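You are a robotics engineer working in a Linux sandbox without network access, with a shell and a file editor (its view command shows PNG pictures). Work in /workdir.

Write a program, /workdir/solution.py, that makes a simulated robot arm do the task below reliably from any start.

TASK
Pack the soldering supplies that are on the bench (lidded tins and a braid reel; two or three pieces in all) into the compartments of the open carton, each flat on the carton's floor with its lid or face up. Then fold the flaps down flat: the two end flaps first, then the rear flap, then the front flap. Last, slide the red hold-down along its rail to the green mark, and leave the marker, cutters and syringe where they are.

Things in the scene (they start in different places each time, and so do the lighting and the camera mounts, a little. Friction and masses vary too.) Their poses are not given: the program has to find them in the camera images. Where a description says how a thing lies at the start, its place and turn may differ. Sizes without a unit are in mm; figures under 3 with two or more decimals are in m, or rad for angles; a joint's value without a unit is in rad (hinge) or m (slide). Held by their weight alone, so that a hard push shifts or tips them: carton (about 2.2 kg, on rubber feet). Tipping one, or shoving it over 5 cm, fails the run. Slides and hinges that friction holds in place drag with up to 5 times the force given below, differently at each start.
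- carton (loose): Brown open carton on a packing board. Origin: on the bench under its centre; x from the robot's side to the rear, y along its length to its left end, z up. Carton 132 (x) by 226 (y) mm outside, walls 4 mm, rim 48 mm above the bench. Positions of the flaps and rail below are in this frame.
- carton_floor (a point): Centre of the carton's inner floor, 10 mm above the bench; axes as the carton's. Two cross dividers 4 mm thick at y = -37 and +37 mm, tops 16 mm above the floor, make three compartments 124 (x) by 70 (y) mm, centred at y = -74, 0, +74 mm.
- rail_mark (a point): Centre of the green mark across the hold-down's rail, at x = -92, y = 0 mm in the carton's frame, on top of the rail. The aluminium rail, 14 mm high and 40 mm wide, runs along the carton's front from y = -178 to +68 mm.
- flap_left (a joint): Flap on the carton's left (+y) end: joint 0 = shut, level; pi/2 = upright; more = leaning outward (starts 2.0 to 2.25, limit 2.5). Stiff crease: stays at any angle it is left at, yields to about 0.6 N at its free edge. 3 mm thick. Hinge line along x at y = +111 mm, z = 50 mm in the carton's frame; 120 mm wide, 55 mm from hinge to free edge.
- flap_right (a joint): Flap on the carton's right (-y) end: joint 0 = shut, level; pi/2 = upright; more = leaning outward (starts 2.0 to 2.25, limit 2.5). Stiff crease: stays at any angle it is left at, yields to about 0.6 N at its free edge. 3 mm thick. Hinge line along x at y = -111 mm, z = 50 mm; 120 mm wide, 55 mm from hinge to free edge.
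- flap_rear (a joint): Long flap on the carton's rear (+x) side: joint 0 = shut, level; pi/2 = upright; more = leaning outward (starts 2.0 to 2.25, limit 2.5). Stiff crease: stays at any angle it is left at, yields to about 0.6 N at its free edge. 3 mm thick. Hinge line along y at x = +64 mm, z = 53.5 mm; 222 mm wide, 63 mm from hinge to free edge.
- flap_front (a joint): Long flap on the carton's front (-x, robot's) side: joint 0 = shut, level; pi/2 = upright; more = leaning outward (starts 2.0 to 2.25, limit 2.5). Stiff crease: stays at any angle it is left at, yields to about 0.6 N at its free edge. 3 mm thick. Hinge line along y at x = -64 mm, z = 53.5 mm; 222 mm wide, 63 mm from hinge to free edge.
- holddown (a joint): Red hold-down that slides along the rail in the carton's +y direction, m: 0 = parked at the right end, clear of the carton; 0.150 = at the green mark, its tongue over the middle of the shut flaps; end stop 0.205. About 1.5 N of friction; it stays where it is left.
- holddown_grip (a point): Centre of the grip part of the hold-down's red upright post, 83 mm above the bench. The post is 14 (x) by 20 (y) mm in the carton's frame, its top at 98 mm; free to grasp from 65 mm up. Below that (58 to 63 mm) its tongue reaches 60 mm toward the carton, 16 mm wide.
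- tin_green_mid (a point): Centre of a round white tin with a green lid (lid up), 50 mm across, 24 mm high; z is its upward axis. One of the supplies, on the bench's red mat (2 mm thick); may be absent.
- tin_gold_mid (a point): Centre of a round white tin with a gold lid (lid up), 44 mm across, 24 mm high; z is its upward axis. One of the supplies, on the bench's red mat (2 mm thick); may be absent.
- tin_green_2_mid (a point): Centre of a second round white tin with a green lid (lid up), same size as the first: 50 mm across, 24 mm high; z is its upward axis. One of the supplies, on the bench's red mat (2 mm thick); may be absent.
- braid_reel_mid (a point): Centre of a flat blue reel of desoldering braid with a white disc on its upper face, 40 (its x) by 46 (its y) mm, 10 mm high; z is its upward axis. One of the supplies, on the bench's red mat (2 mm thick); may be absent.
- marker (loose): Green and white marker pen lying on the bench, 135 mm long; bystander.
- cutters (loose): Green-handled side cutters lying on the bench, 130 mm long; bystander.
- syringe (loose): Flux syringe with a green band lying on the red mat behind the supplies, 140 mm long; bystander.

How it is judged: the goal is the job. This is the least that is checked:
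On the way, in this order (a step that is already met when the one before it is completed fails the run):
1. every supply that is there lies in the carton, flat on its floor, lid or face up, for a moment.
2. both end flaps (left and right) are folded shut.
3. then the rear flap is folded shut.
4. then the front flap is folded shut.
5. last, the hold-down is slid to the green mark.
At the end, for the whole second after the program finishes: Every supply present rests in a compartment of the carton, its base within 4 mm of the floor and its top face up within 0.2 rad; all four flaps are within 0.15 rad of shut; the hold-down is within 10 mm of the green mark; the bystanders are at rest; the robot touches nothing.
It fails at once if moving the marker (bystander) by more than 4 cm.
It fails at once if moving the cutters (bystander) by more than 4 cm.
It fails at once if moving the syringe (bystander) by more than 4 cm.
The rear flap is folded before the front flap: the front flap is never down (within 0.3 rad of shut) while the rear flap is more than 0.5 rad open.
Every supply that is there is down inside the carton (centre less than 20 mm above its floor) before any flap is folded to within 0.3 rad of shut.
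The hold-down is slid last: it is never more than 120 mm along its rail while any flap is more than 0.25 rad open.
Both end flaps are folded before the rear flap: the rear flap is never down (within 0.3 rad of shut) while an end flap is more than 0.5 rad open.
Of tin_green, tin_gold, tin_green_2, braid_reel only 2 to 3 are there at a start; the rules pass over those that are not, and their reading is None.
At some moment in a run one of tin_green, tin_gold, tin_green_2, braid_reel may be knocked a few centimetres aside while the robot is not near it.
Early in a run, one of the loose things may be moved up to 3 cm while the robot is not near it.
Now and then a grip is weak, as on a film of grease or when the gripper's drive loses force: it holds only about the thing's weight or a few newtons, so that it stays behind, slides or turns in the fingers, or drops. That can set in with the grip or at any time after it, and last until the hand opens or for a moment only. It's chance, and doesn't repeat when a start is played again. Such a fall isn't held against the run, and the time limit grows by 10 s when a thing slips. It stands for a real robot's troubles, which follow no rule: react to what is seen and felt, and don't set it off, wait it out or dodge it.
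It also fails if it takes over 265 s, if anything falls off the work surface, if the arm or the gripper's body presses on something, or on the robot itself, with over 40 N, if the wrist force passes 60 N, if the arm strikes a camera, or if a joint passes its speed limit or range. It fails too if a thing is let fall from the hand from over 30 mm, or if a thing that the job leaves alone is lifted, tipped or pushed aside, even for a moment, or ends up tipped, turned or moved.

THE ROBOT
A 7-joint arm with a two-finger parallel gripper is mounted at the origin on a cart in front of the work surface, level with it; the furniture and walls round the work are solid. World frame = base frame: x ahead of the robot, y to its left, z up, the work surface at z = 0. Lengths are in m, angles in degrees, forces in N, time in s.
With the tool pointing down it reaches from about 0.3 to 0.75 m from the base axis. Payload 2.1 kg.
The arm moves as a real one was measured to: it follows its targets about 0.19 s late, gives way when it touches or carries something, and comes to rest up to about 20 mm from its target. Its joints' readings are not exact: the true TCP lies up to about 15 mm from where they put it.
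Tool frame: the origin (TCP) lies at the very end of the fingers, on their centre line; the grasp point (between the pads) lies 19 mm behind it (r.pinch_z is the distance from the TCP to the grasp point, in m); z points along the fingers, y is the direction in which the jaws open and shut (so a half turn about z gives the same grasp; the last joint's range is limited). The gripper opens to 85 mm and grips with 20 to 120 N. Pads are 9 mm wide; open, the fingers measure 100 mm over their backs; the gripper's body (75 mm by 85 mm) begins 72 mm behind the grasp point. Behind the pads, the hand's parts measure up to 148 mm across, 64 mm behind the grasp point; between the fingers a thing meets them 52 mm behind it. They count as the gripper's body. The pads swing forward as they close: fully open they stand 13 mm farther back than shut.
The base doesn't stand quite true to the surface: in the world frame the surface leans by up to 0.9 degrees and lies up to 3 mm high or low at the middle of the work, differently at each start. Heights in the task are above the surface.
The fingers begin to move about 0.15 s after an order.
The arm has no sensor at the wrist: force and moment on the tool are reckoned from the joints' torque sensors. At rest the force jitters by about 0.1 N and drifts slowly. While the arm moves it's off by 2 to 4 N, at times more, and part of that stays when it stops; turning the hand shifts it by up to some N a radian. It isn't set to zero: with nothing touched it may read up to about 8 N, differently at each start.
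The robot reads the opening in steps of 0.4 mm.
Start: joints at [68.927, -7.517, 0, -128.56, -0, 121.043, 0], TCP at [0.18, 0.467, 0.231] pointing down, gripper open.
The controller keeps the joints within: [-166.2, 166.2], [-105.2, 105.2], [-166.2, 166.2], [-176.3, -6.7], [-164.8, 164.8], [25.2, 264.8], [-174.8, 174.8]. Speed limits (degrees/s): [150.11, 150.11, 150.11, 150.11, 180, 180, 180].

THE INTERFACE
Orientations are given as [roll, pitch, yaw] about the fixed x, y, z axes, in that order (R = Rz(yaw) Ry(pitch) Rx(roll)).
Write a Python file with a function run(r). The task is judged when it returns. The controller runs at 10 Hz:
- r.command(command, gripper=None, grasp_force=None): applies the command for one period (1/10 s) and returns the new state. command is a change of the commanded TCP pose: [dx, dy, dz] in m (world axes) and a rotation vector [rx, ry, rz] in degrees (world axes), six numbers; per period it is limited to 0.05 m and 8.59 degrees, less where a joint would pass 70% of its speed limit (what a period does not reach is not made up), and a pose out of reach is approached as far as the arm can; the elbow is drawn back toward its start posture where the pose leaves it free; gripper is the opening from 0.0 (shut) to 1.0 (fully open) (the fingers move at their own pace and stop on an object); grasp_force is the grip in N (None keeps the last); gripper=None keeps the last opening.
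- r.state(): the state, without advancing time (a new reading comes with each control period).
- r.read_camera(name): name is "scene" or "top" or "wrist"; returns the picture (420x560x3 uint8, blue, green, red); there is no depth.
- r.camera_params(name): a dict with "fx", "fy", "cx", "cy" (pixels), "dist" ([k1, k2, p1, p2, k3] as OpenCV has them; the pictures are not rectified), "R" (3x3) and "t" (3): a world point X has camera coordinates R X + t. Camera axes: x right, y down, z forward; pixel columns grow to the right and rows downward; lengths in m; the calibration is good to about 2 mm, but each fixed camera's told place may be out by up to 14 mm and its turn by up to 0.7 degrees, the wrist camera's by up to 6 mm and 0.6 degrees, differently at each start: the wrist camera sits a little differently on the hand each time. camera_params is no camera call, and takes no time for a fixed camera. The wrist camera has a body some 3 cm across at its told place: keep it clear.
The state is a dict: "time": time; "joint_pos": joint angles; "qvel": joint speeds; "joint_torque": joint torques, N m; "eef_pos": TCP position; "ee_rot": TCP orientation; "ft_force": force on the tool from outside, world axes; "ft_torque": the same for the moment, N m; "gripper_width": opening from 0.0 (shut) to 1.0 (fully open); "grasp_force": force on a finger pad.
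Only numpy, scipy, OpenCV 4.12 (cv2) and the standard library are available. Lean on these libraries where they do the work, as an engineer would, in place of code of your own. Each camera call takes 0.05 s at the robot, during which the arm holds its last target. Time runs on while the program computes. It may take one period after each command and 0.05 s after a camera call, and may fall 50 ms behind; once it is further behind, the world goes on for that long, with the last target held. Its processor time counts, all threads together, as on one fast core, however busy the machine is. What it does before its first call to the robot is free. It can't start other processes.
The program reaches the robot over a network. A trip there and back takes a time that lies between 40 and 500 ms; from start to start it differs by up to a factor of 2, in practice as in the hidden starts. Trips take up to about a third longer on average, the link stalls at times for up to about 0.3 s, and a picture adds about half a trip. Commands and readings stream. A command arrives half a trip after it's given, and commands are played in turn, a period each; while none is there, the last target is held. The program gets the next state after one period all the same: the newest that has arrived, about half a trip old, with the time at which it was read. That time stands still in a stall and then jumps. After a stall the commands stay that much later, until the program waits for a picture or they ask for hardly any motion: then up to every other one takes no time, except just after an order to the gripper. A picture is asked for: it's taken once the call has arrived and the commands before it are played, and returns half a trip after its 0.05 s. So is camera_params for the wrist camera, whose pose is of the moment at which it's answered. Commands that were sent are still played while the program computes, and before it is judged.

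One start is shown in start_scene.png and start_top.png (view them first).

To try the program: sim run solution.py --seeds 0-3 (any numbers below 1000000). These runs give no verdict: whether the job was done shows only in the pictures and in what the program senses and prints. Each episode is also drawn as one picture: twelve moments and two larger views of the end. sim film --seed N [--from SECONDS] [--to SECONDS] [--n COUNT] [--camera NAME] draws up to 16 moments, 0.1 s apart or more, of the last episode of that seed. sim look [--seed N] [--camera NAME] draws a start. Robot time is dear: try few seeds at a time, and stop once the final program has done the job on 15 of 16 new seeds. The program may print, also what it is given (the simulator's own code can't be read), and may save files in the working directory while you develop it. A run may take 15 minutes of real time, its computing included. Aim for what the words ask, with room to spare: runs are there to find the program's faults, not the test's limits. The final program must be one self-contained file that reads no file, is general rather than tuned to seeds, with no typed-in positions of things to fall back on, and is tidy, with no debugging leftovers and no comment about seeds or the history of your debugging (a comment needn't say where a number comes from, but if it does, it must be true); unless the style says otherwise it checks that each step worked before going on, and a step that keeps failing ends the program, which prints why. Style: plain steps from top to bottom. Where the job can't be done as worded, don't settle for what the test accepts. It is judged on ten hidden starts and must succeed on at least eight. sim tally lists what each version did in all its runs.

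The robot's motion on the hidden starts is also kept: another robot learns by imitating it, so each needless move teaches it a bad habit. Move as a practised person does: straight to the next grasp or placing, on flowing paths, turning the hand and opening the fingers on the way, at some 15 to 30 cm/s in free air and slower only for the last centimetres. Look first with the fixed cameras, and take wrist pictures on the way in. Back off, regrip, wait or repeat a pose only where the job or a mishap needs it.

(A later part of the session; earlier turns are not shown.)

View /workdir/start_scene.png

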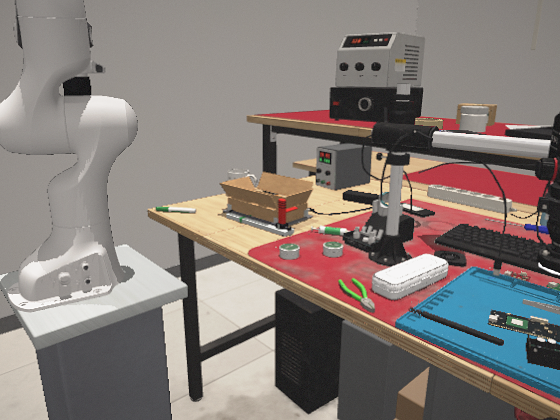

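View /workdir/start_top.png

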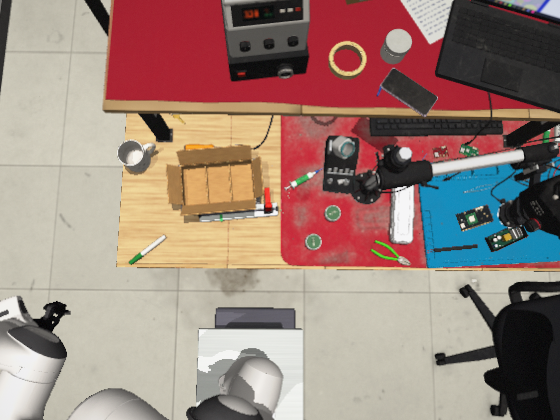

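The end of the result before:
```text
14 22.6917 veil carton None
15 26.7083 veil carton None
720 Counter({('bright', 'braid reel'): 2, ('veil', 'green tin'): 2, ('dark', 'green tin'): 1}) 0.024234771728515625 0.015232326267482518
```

```bash
cd /workdir && awk 'length>120{print FNR": "length}' solution.py; md5sum solution.py; sim run solution.py --seeds 104-107
```

```text
acdaa4a100e74eb331a5a0ed8633687d  solution.py
seed 104: ran (37.44 s, 0.36 s of it while the program computed)
  peaks (forces smoothed over 0.04 s; joint_speed as a share of its limit): {'wrist_N': 19.3, 'joint_speed': 0.43}
  printed:
    done
seed 105: ran (46.18 s, 0.46 s of it while the program computed)
  peaks (forces smoothed over 0.04 s; joint_speed as a share of its limit): {'wrist_N': 19.35, 'joint_speed': 0.43}
  printed:
    done
seed 106: ran (47.96 s, 0.52 s of it while the program computed)
  peaks (forces smoothed over 0.04 s; joint_speed as a share of its limit): {'wrist_N': 16.15, 'joint_speed': 0.45}
  printed:
    done
seed 107: ran (45.72 s, 0.49 s of it while the program computed)
  peaks (forces smoothed over 0.04 s; joint_speed as a share of its limit): {'wrist_N': 19.52, 'joint_speed': 0.43}
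  printed:
    done
seed 104 drawn, picture: /workdir/pics/film_64_104.png
seed 105 drawn, picture: /workdir/pics/film_64_105.png
seed 106 drawn, picture: /workdir/pics/film_64_106.png
seed 107 drawn, picture: /workdir/pics/film_64_107.png
4 run
```

```bash
cd /workdir && cat > verify.py <<'E'
import sys,subprocess,re,cv2,numpy as np,glob,os
rows=[]
for a in sys.argv[1:]:
    n,T=a.split(':');T=float(T)
    film=max(glob.glob(f'pics/film_*_{n}.png'),key=os.path.getmtime)
    o=subprocess.run(f'sim film --seed {n} --from {T-19.5:.1f} --to {T-17.4:.1f} --n 4 --camera wrist',shell=True,capture_output=True,text=True).stdout
    p=cv2.imread(re.search(r'/workdir/\S+png',o)[0]);e=cv2.imread(film)[675:]
    h=330;rs=lambda im:cv2.resize(im,(int(im.shape[1]*h/im.shape[0]),h),interpolation=cv2.INTER_AREA)
    if n==sys.argv[1].split(':')[0]:print(p.shape)
    r=np.hstack([rs(p),rs(e)]);cv2.putText(r,n,(5,h-8),0,1,(0,255,255),2);rows.append(r)
cv2.imwrite('m.png',np.vstack(rows))
E
python3 verify.py 104:37.4 105:46.2 106:48 107:45.7
```

View /workdir/m.png

```text
(900, 1200, 3)
```

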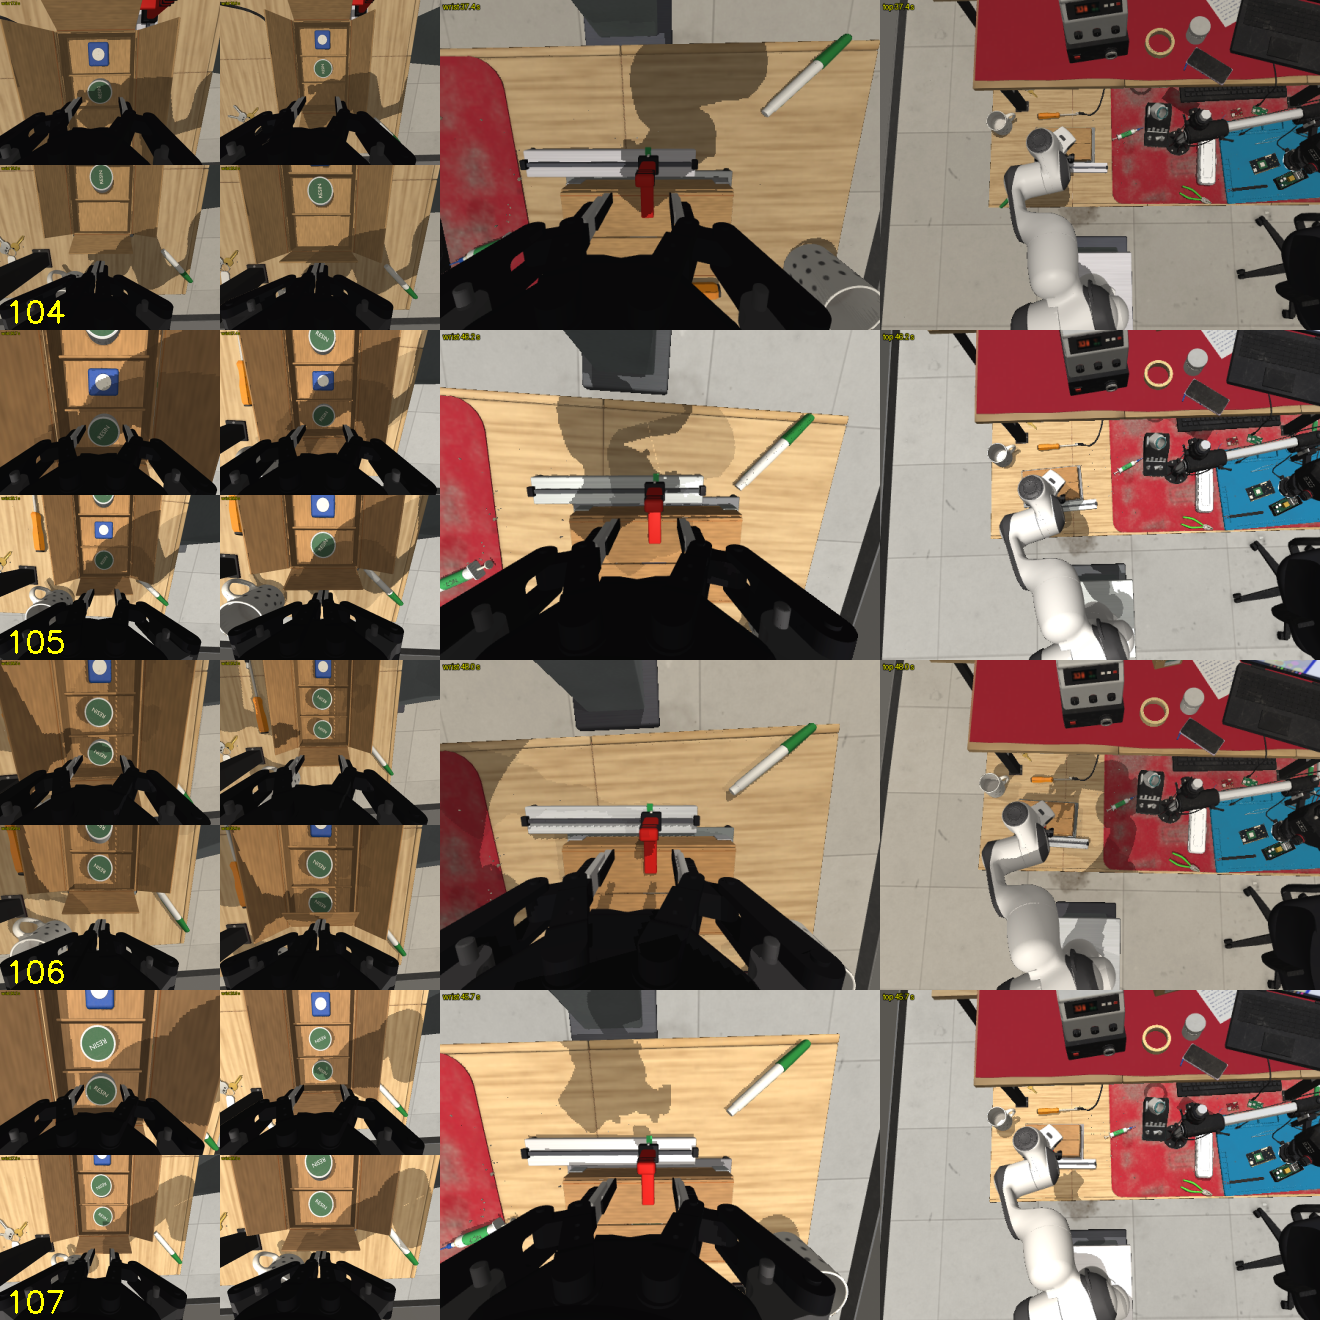

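```bash
cd /workdir && sim run solution.py --seeds 108-111 | tee o.txt; python3 verify.py $(sed -n 's/^seed \([0-9]*\): [a-z]* (\([0-9.]*\) s.*/\1:\2/p' o.txt)
```

View /workdir/m.png

```text
seed 108: ran (45.05 s, 0.53 s of it while the program computed)
  peaks (forces smoothed over 0.04 s; joint_speed as a share of its limit): {'wrist_N': 19.61, 'joint_speed': 0.42}
  printed:
    done
seed 109: ran (38.41 s, 0.33 s of it while the program computed)
  peaks (forces smoothed over 0.04 s; joint_speed as a share of its limit): {'wrist_N': 20.51, 'joint_speed': 0.43}
  printed:
    done
seed 110: ran (37.48 s, 0.31 s of it while the program computed)
  peaks (forces smoothed over 0.04 s; joint_speed as a share of its limit): {'wrist_N': 17.85, 'joint_speed': 0.43}
  printed:
    done
seed 111: ran (38.82 s, 0.33 s of it while the program computed)
  peaks (forces smoothed over 0.04 s; joint_speed as a share of its limit): {'wrist_N': 22.06, 'joint_speed': 0.44}
  printed:
    done
seed 108 drawn, picture: /workdir/pics/film_68_108.png
seed 109 drawn, picture: /workdir/pics/film_68_109.png
seed 110 drawn, picture: /workdir/pics/film_68_110.png
seed 111 drawn, picture: /workdir/pics/film_68_111.png
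4 run
(900, 1200, 3)
```

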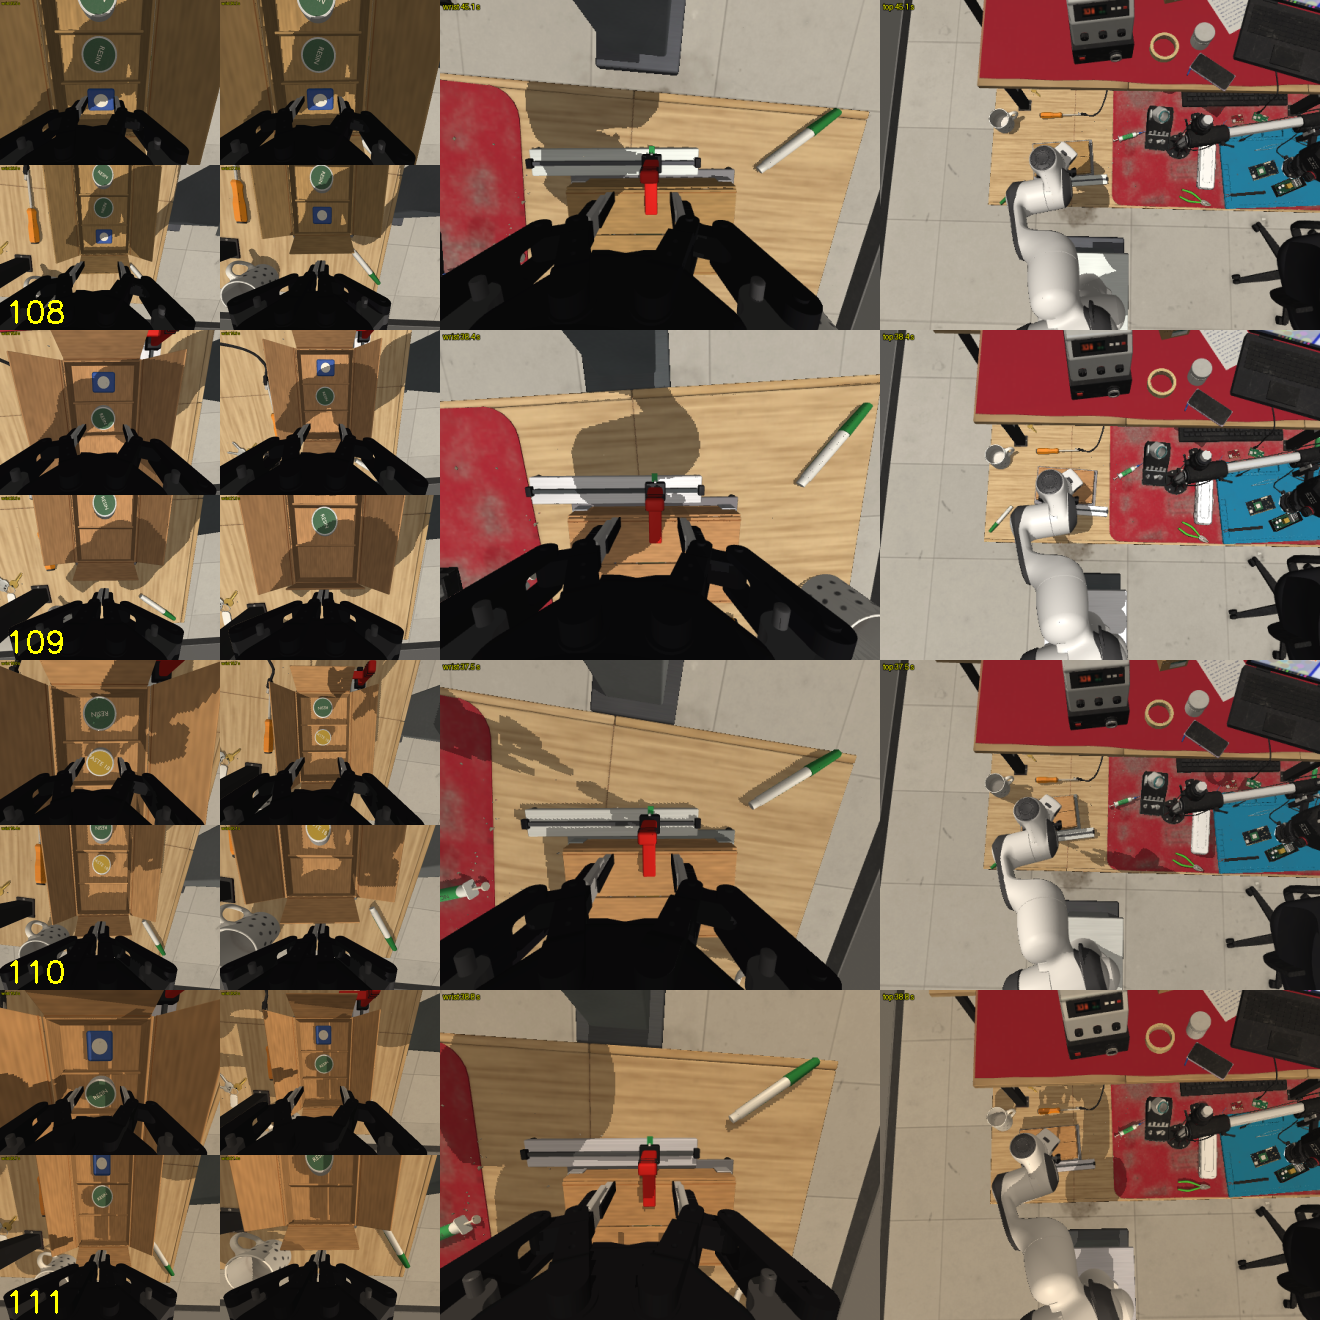

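```bash
cd /workdir && sim run solution.py --seeds 112-115 | tee o.txt; python3 verify.py $(sed -n 's/^seed \([0-9]*\): [a-z]* (\([0-9.]*\) s.*/\1:\2/p' o.txt)
```

View /workdir/m.png

```text
seed 112: ran (36.91 s, 0.34 s of it while the program computed)
  peaks (forces smoothed over 0.04 s; joint_speed as a share of its limit): {'wrist_N': 22.24, 'joint_speed': 0.42}
  printed:
    done
seed 113: ran (45.48 s, 0.51 s of it while the program computed)
  peaks (forces smoothed over 0.04 s; joint_speed as a share of its limit): {'wrist_N': 19.05, 'joint_speed': 0.43}
  printed:
    done
seed 114: ran (35.9 s, 0.33 s of it while the program computed)
  peaks (forces smoothed over 0.04 s; joint_speed as a share of its limit): {'wrist_N': 15.13, 'joint_speed': 0.43}
  printed:
    done
seed 115: ran (46.12 s, 0.45 s of it while the program computed)
  peaks (forces smoothed over 0.04 s; joint_speed as a share of its limit): {'wrist_N': 19.78, 'joint_speed': 0.42}
  printed:
    done
seed 112 drawn, picture: /workdir/pics/film_72_112.png
seed 113 drawn, picture: /workdir/pics/film_72_113.png
seed 114 drawn, picture: /workdir/pics/film_72_114.png
seed 115 drawn, picture: /workdir/pics/film_72_115.png
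4 run
(900, 1200, 3)
```

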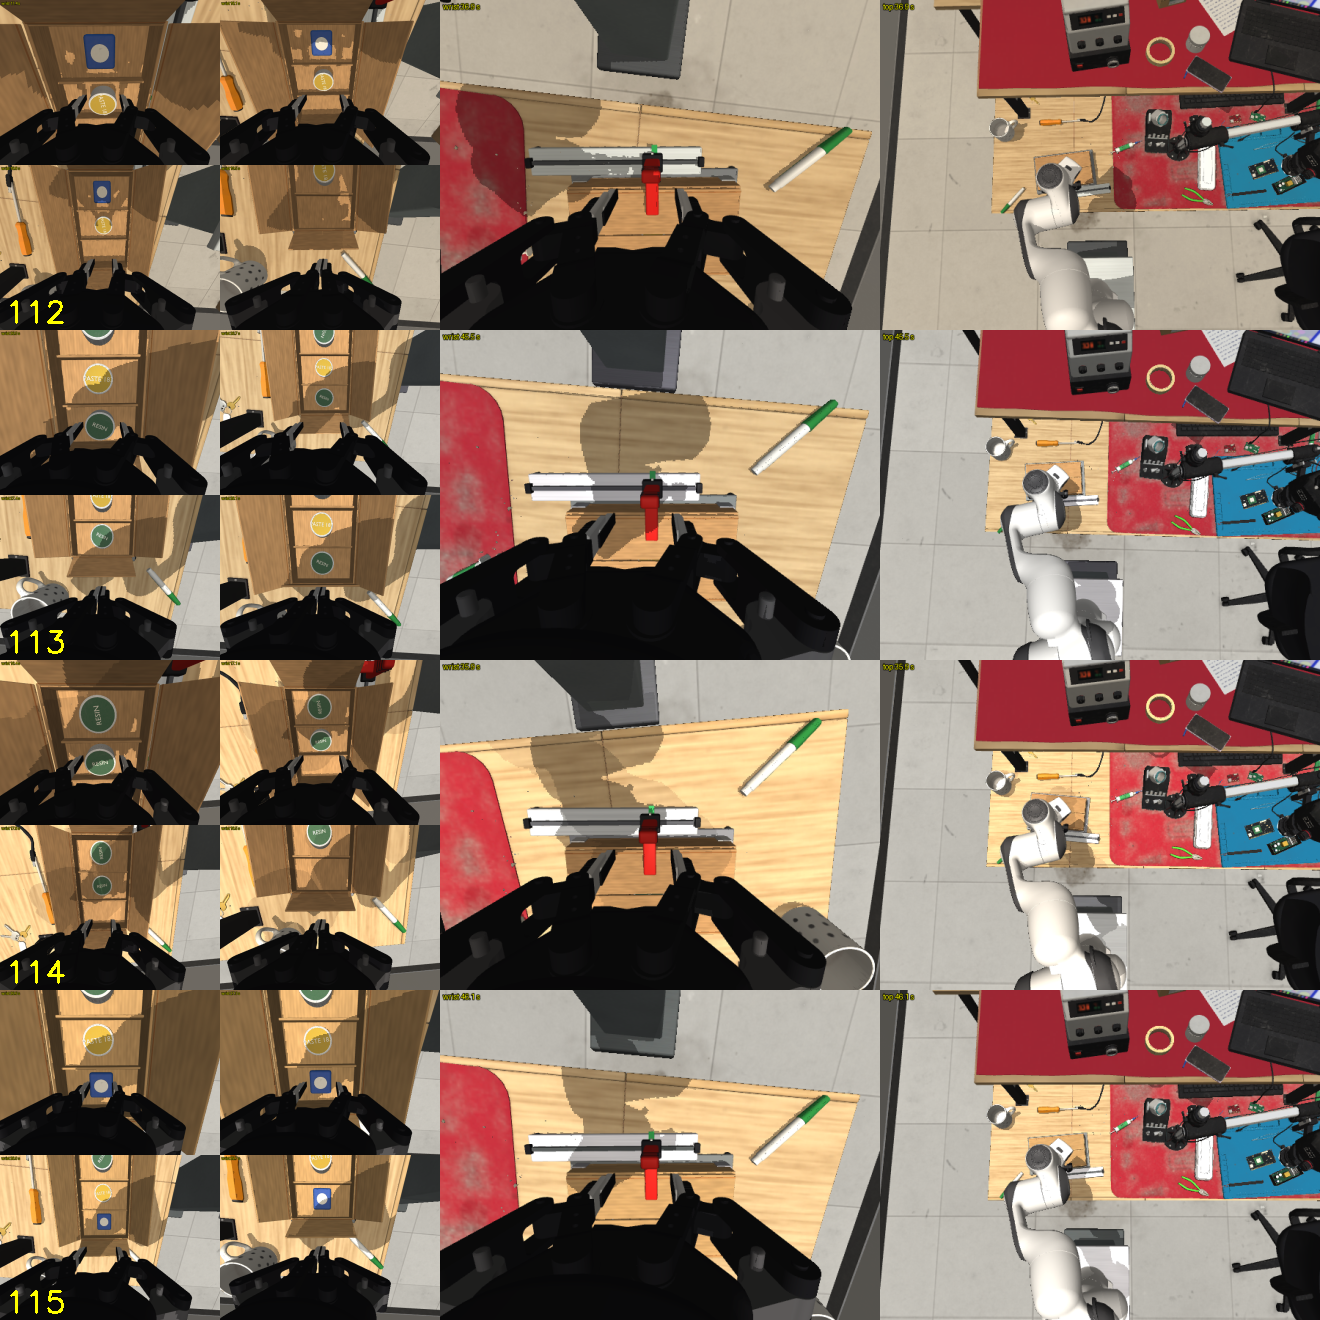

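```bash
cd /workdir && sim run solution.py --seeds 116-119 | tee o.txt; python3 verify.py $(sed -n 's/^seed \([0-9]*\): [a-z]* (\([0-9.]*\) s.*/\1:\2/p' o.txt); sim tally | tail -5; md5sum solution.py
```

View /workdir/m.png

```text
seed 116: ran (37.13 s, 0.35 s of it while the program computed)
  peaks (forces smoothed over 0.04 s; joint_speed as a share of its limit): {'wrist_N': 18.88, 'joint_speed': 0.43}
  printed:
    done
seed 117: ran (37.34 s, 0.35 s of it while the program computed)
  peaks (forces smoothed over 0.04 s; joint_speed as a share of its limit): {'wrist_N': 20.76, 'joint_speed': 0.57}
  printed:
    done
seed 118: ran (35.79 s, 0.31 s of it while the program computed)
  peaks (forces smoothed over 0.04 s; joint_speed as a share of its limit): {'wrist_N': 15.0, 'joint_speed': 0.43}
  printed:
    done
seed 119: ran (36.75 s, 0.38 s of it while the program computed)
  peaks (forces smoothed over 0.04 s; joint_speed as a share of its limit): {'wrist_N': 13.92, 'joint_speed': 0.44}
  printed:
    done
seed 116 drawn, picture: /workdir/pics/film_76_116.png
seed 117 drawn, picture: /workdir/pics/film_76_117.png
seed 118 drawn, picture: /workdir/pics/film_76_118.png
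seed 119 drawn, picture: /workdir/pics/film_76_119.png
4 run
(900, 1200, 3)
version 10, dev.py: 6 runs, on seeds 6-11; peak wrist force 22 N, highest fall 0 mm, largest shift of a thing to be left alone 0 mm
version 11, dev.py: 4 runs, on seeds 12-15; peak wrist force 21 N, highest fall 105 mm, largest shift of a thing to be left alone 0 mm
version 12, solution.py: 4 runs, on seeds 100-103; peak wrist force 20 N, highest fall 0 mm, largest shift of a thing to be left alone 0 mm
version 13, dev.py: 1 runs, on seeds 103; peak wrist force 20 N, highest fall 0 mm, largest shift of a thing to be left alone 0 mm
version 14, solution.py as it stands: 16 runs, on seeds 104-119; peak wrist force 22 N, highest fall 0 mm, largest shift of a thing to be left alone 0 mm
acdaa4a100e74eb331a5a0ed8633687d  solution.py
```

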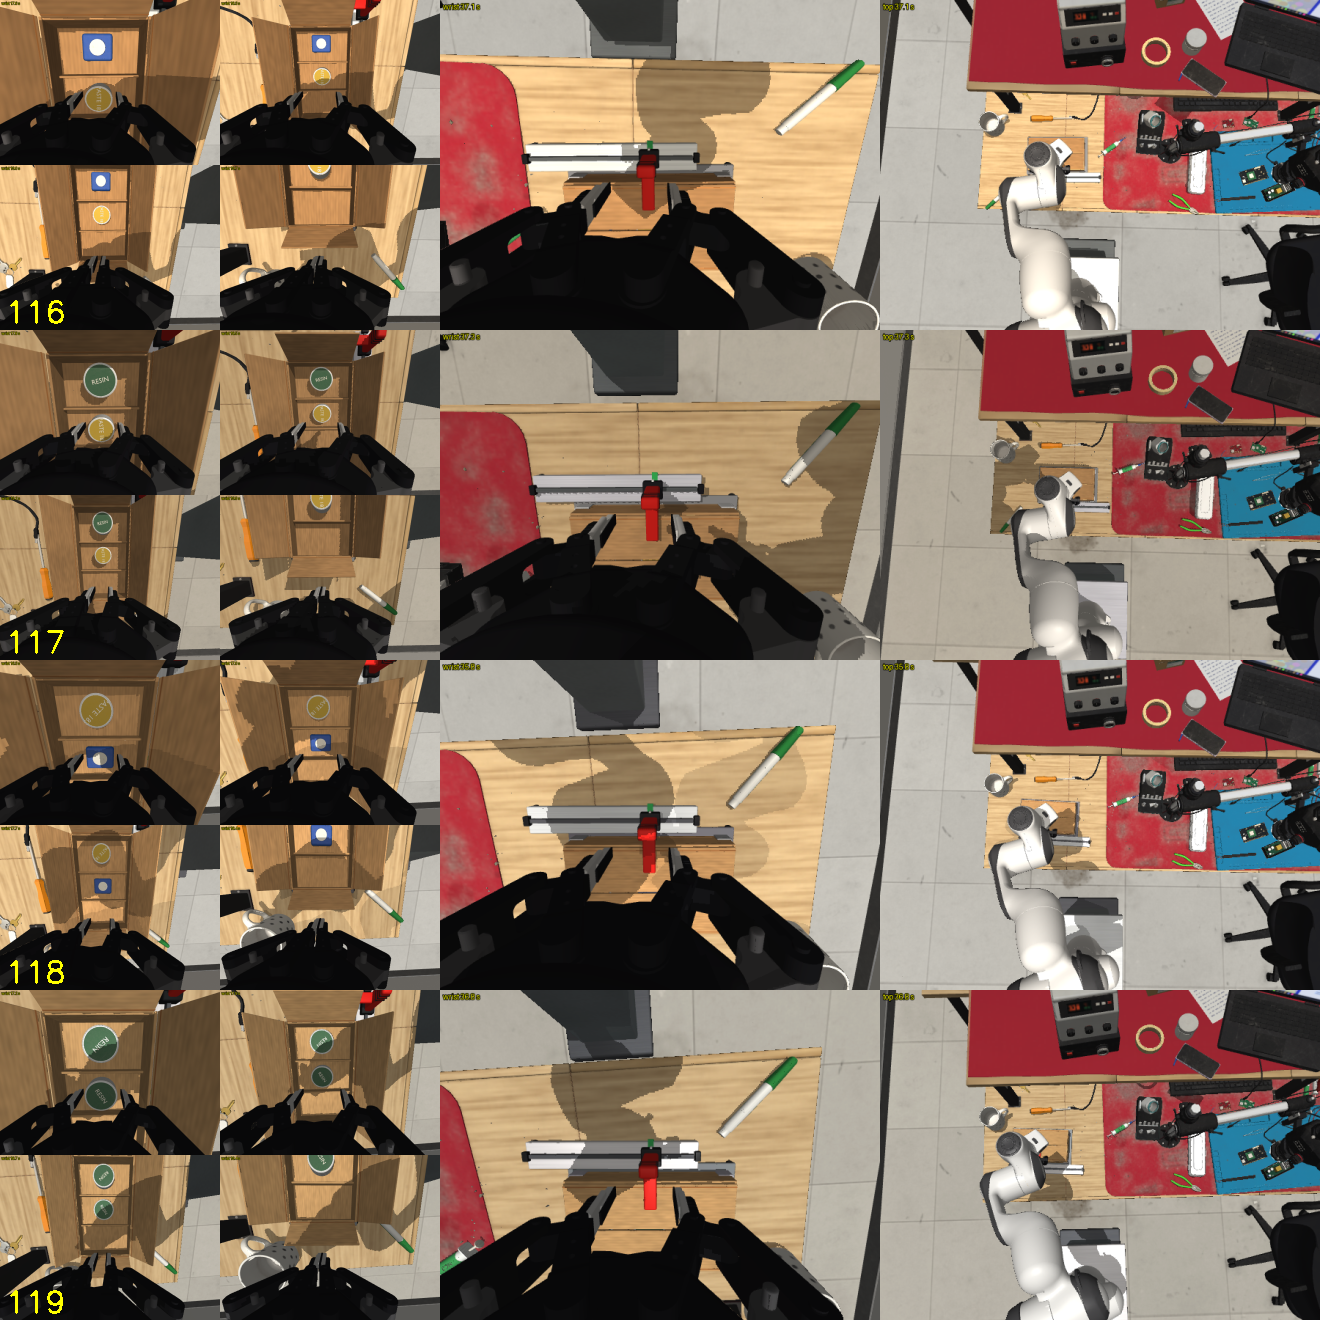

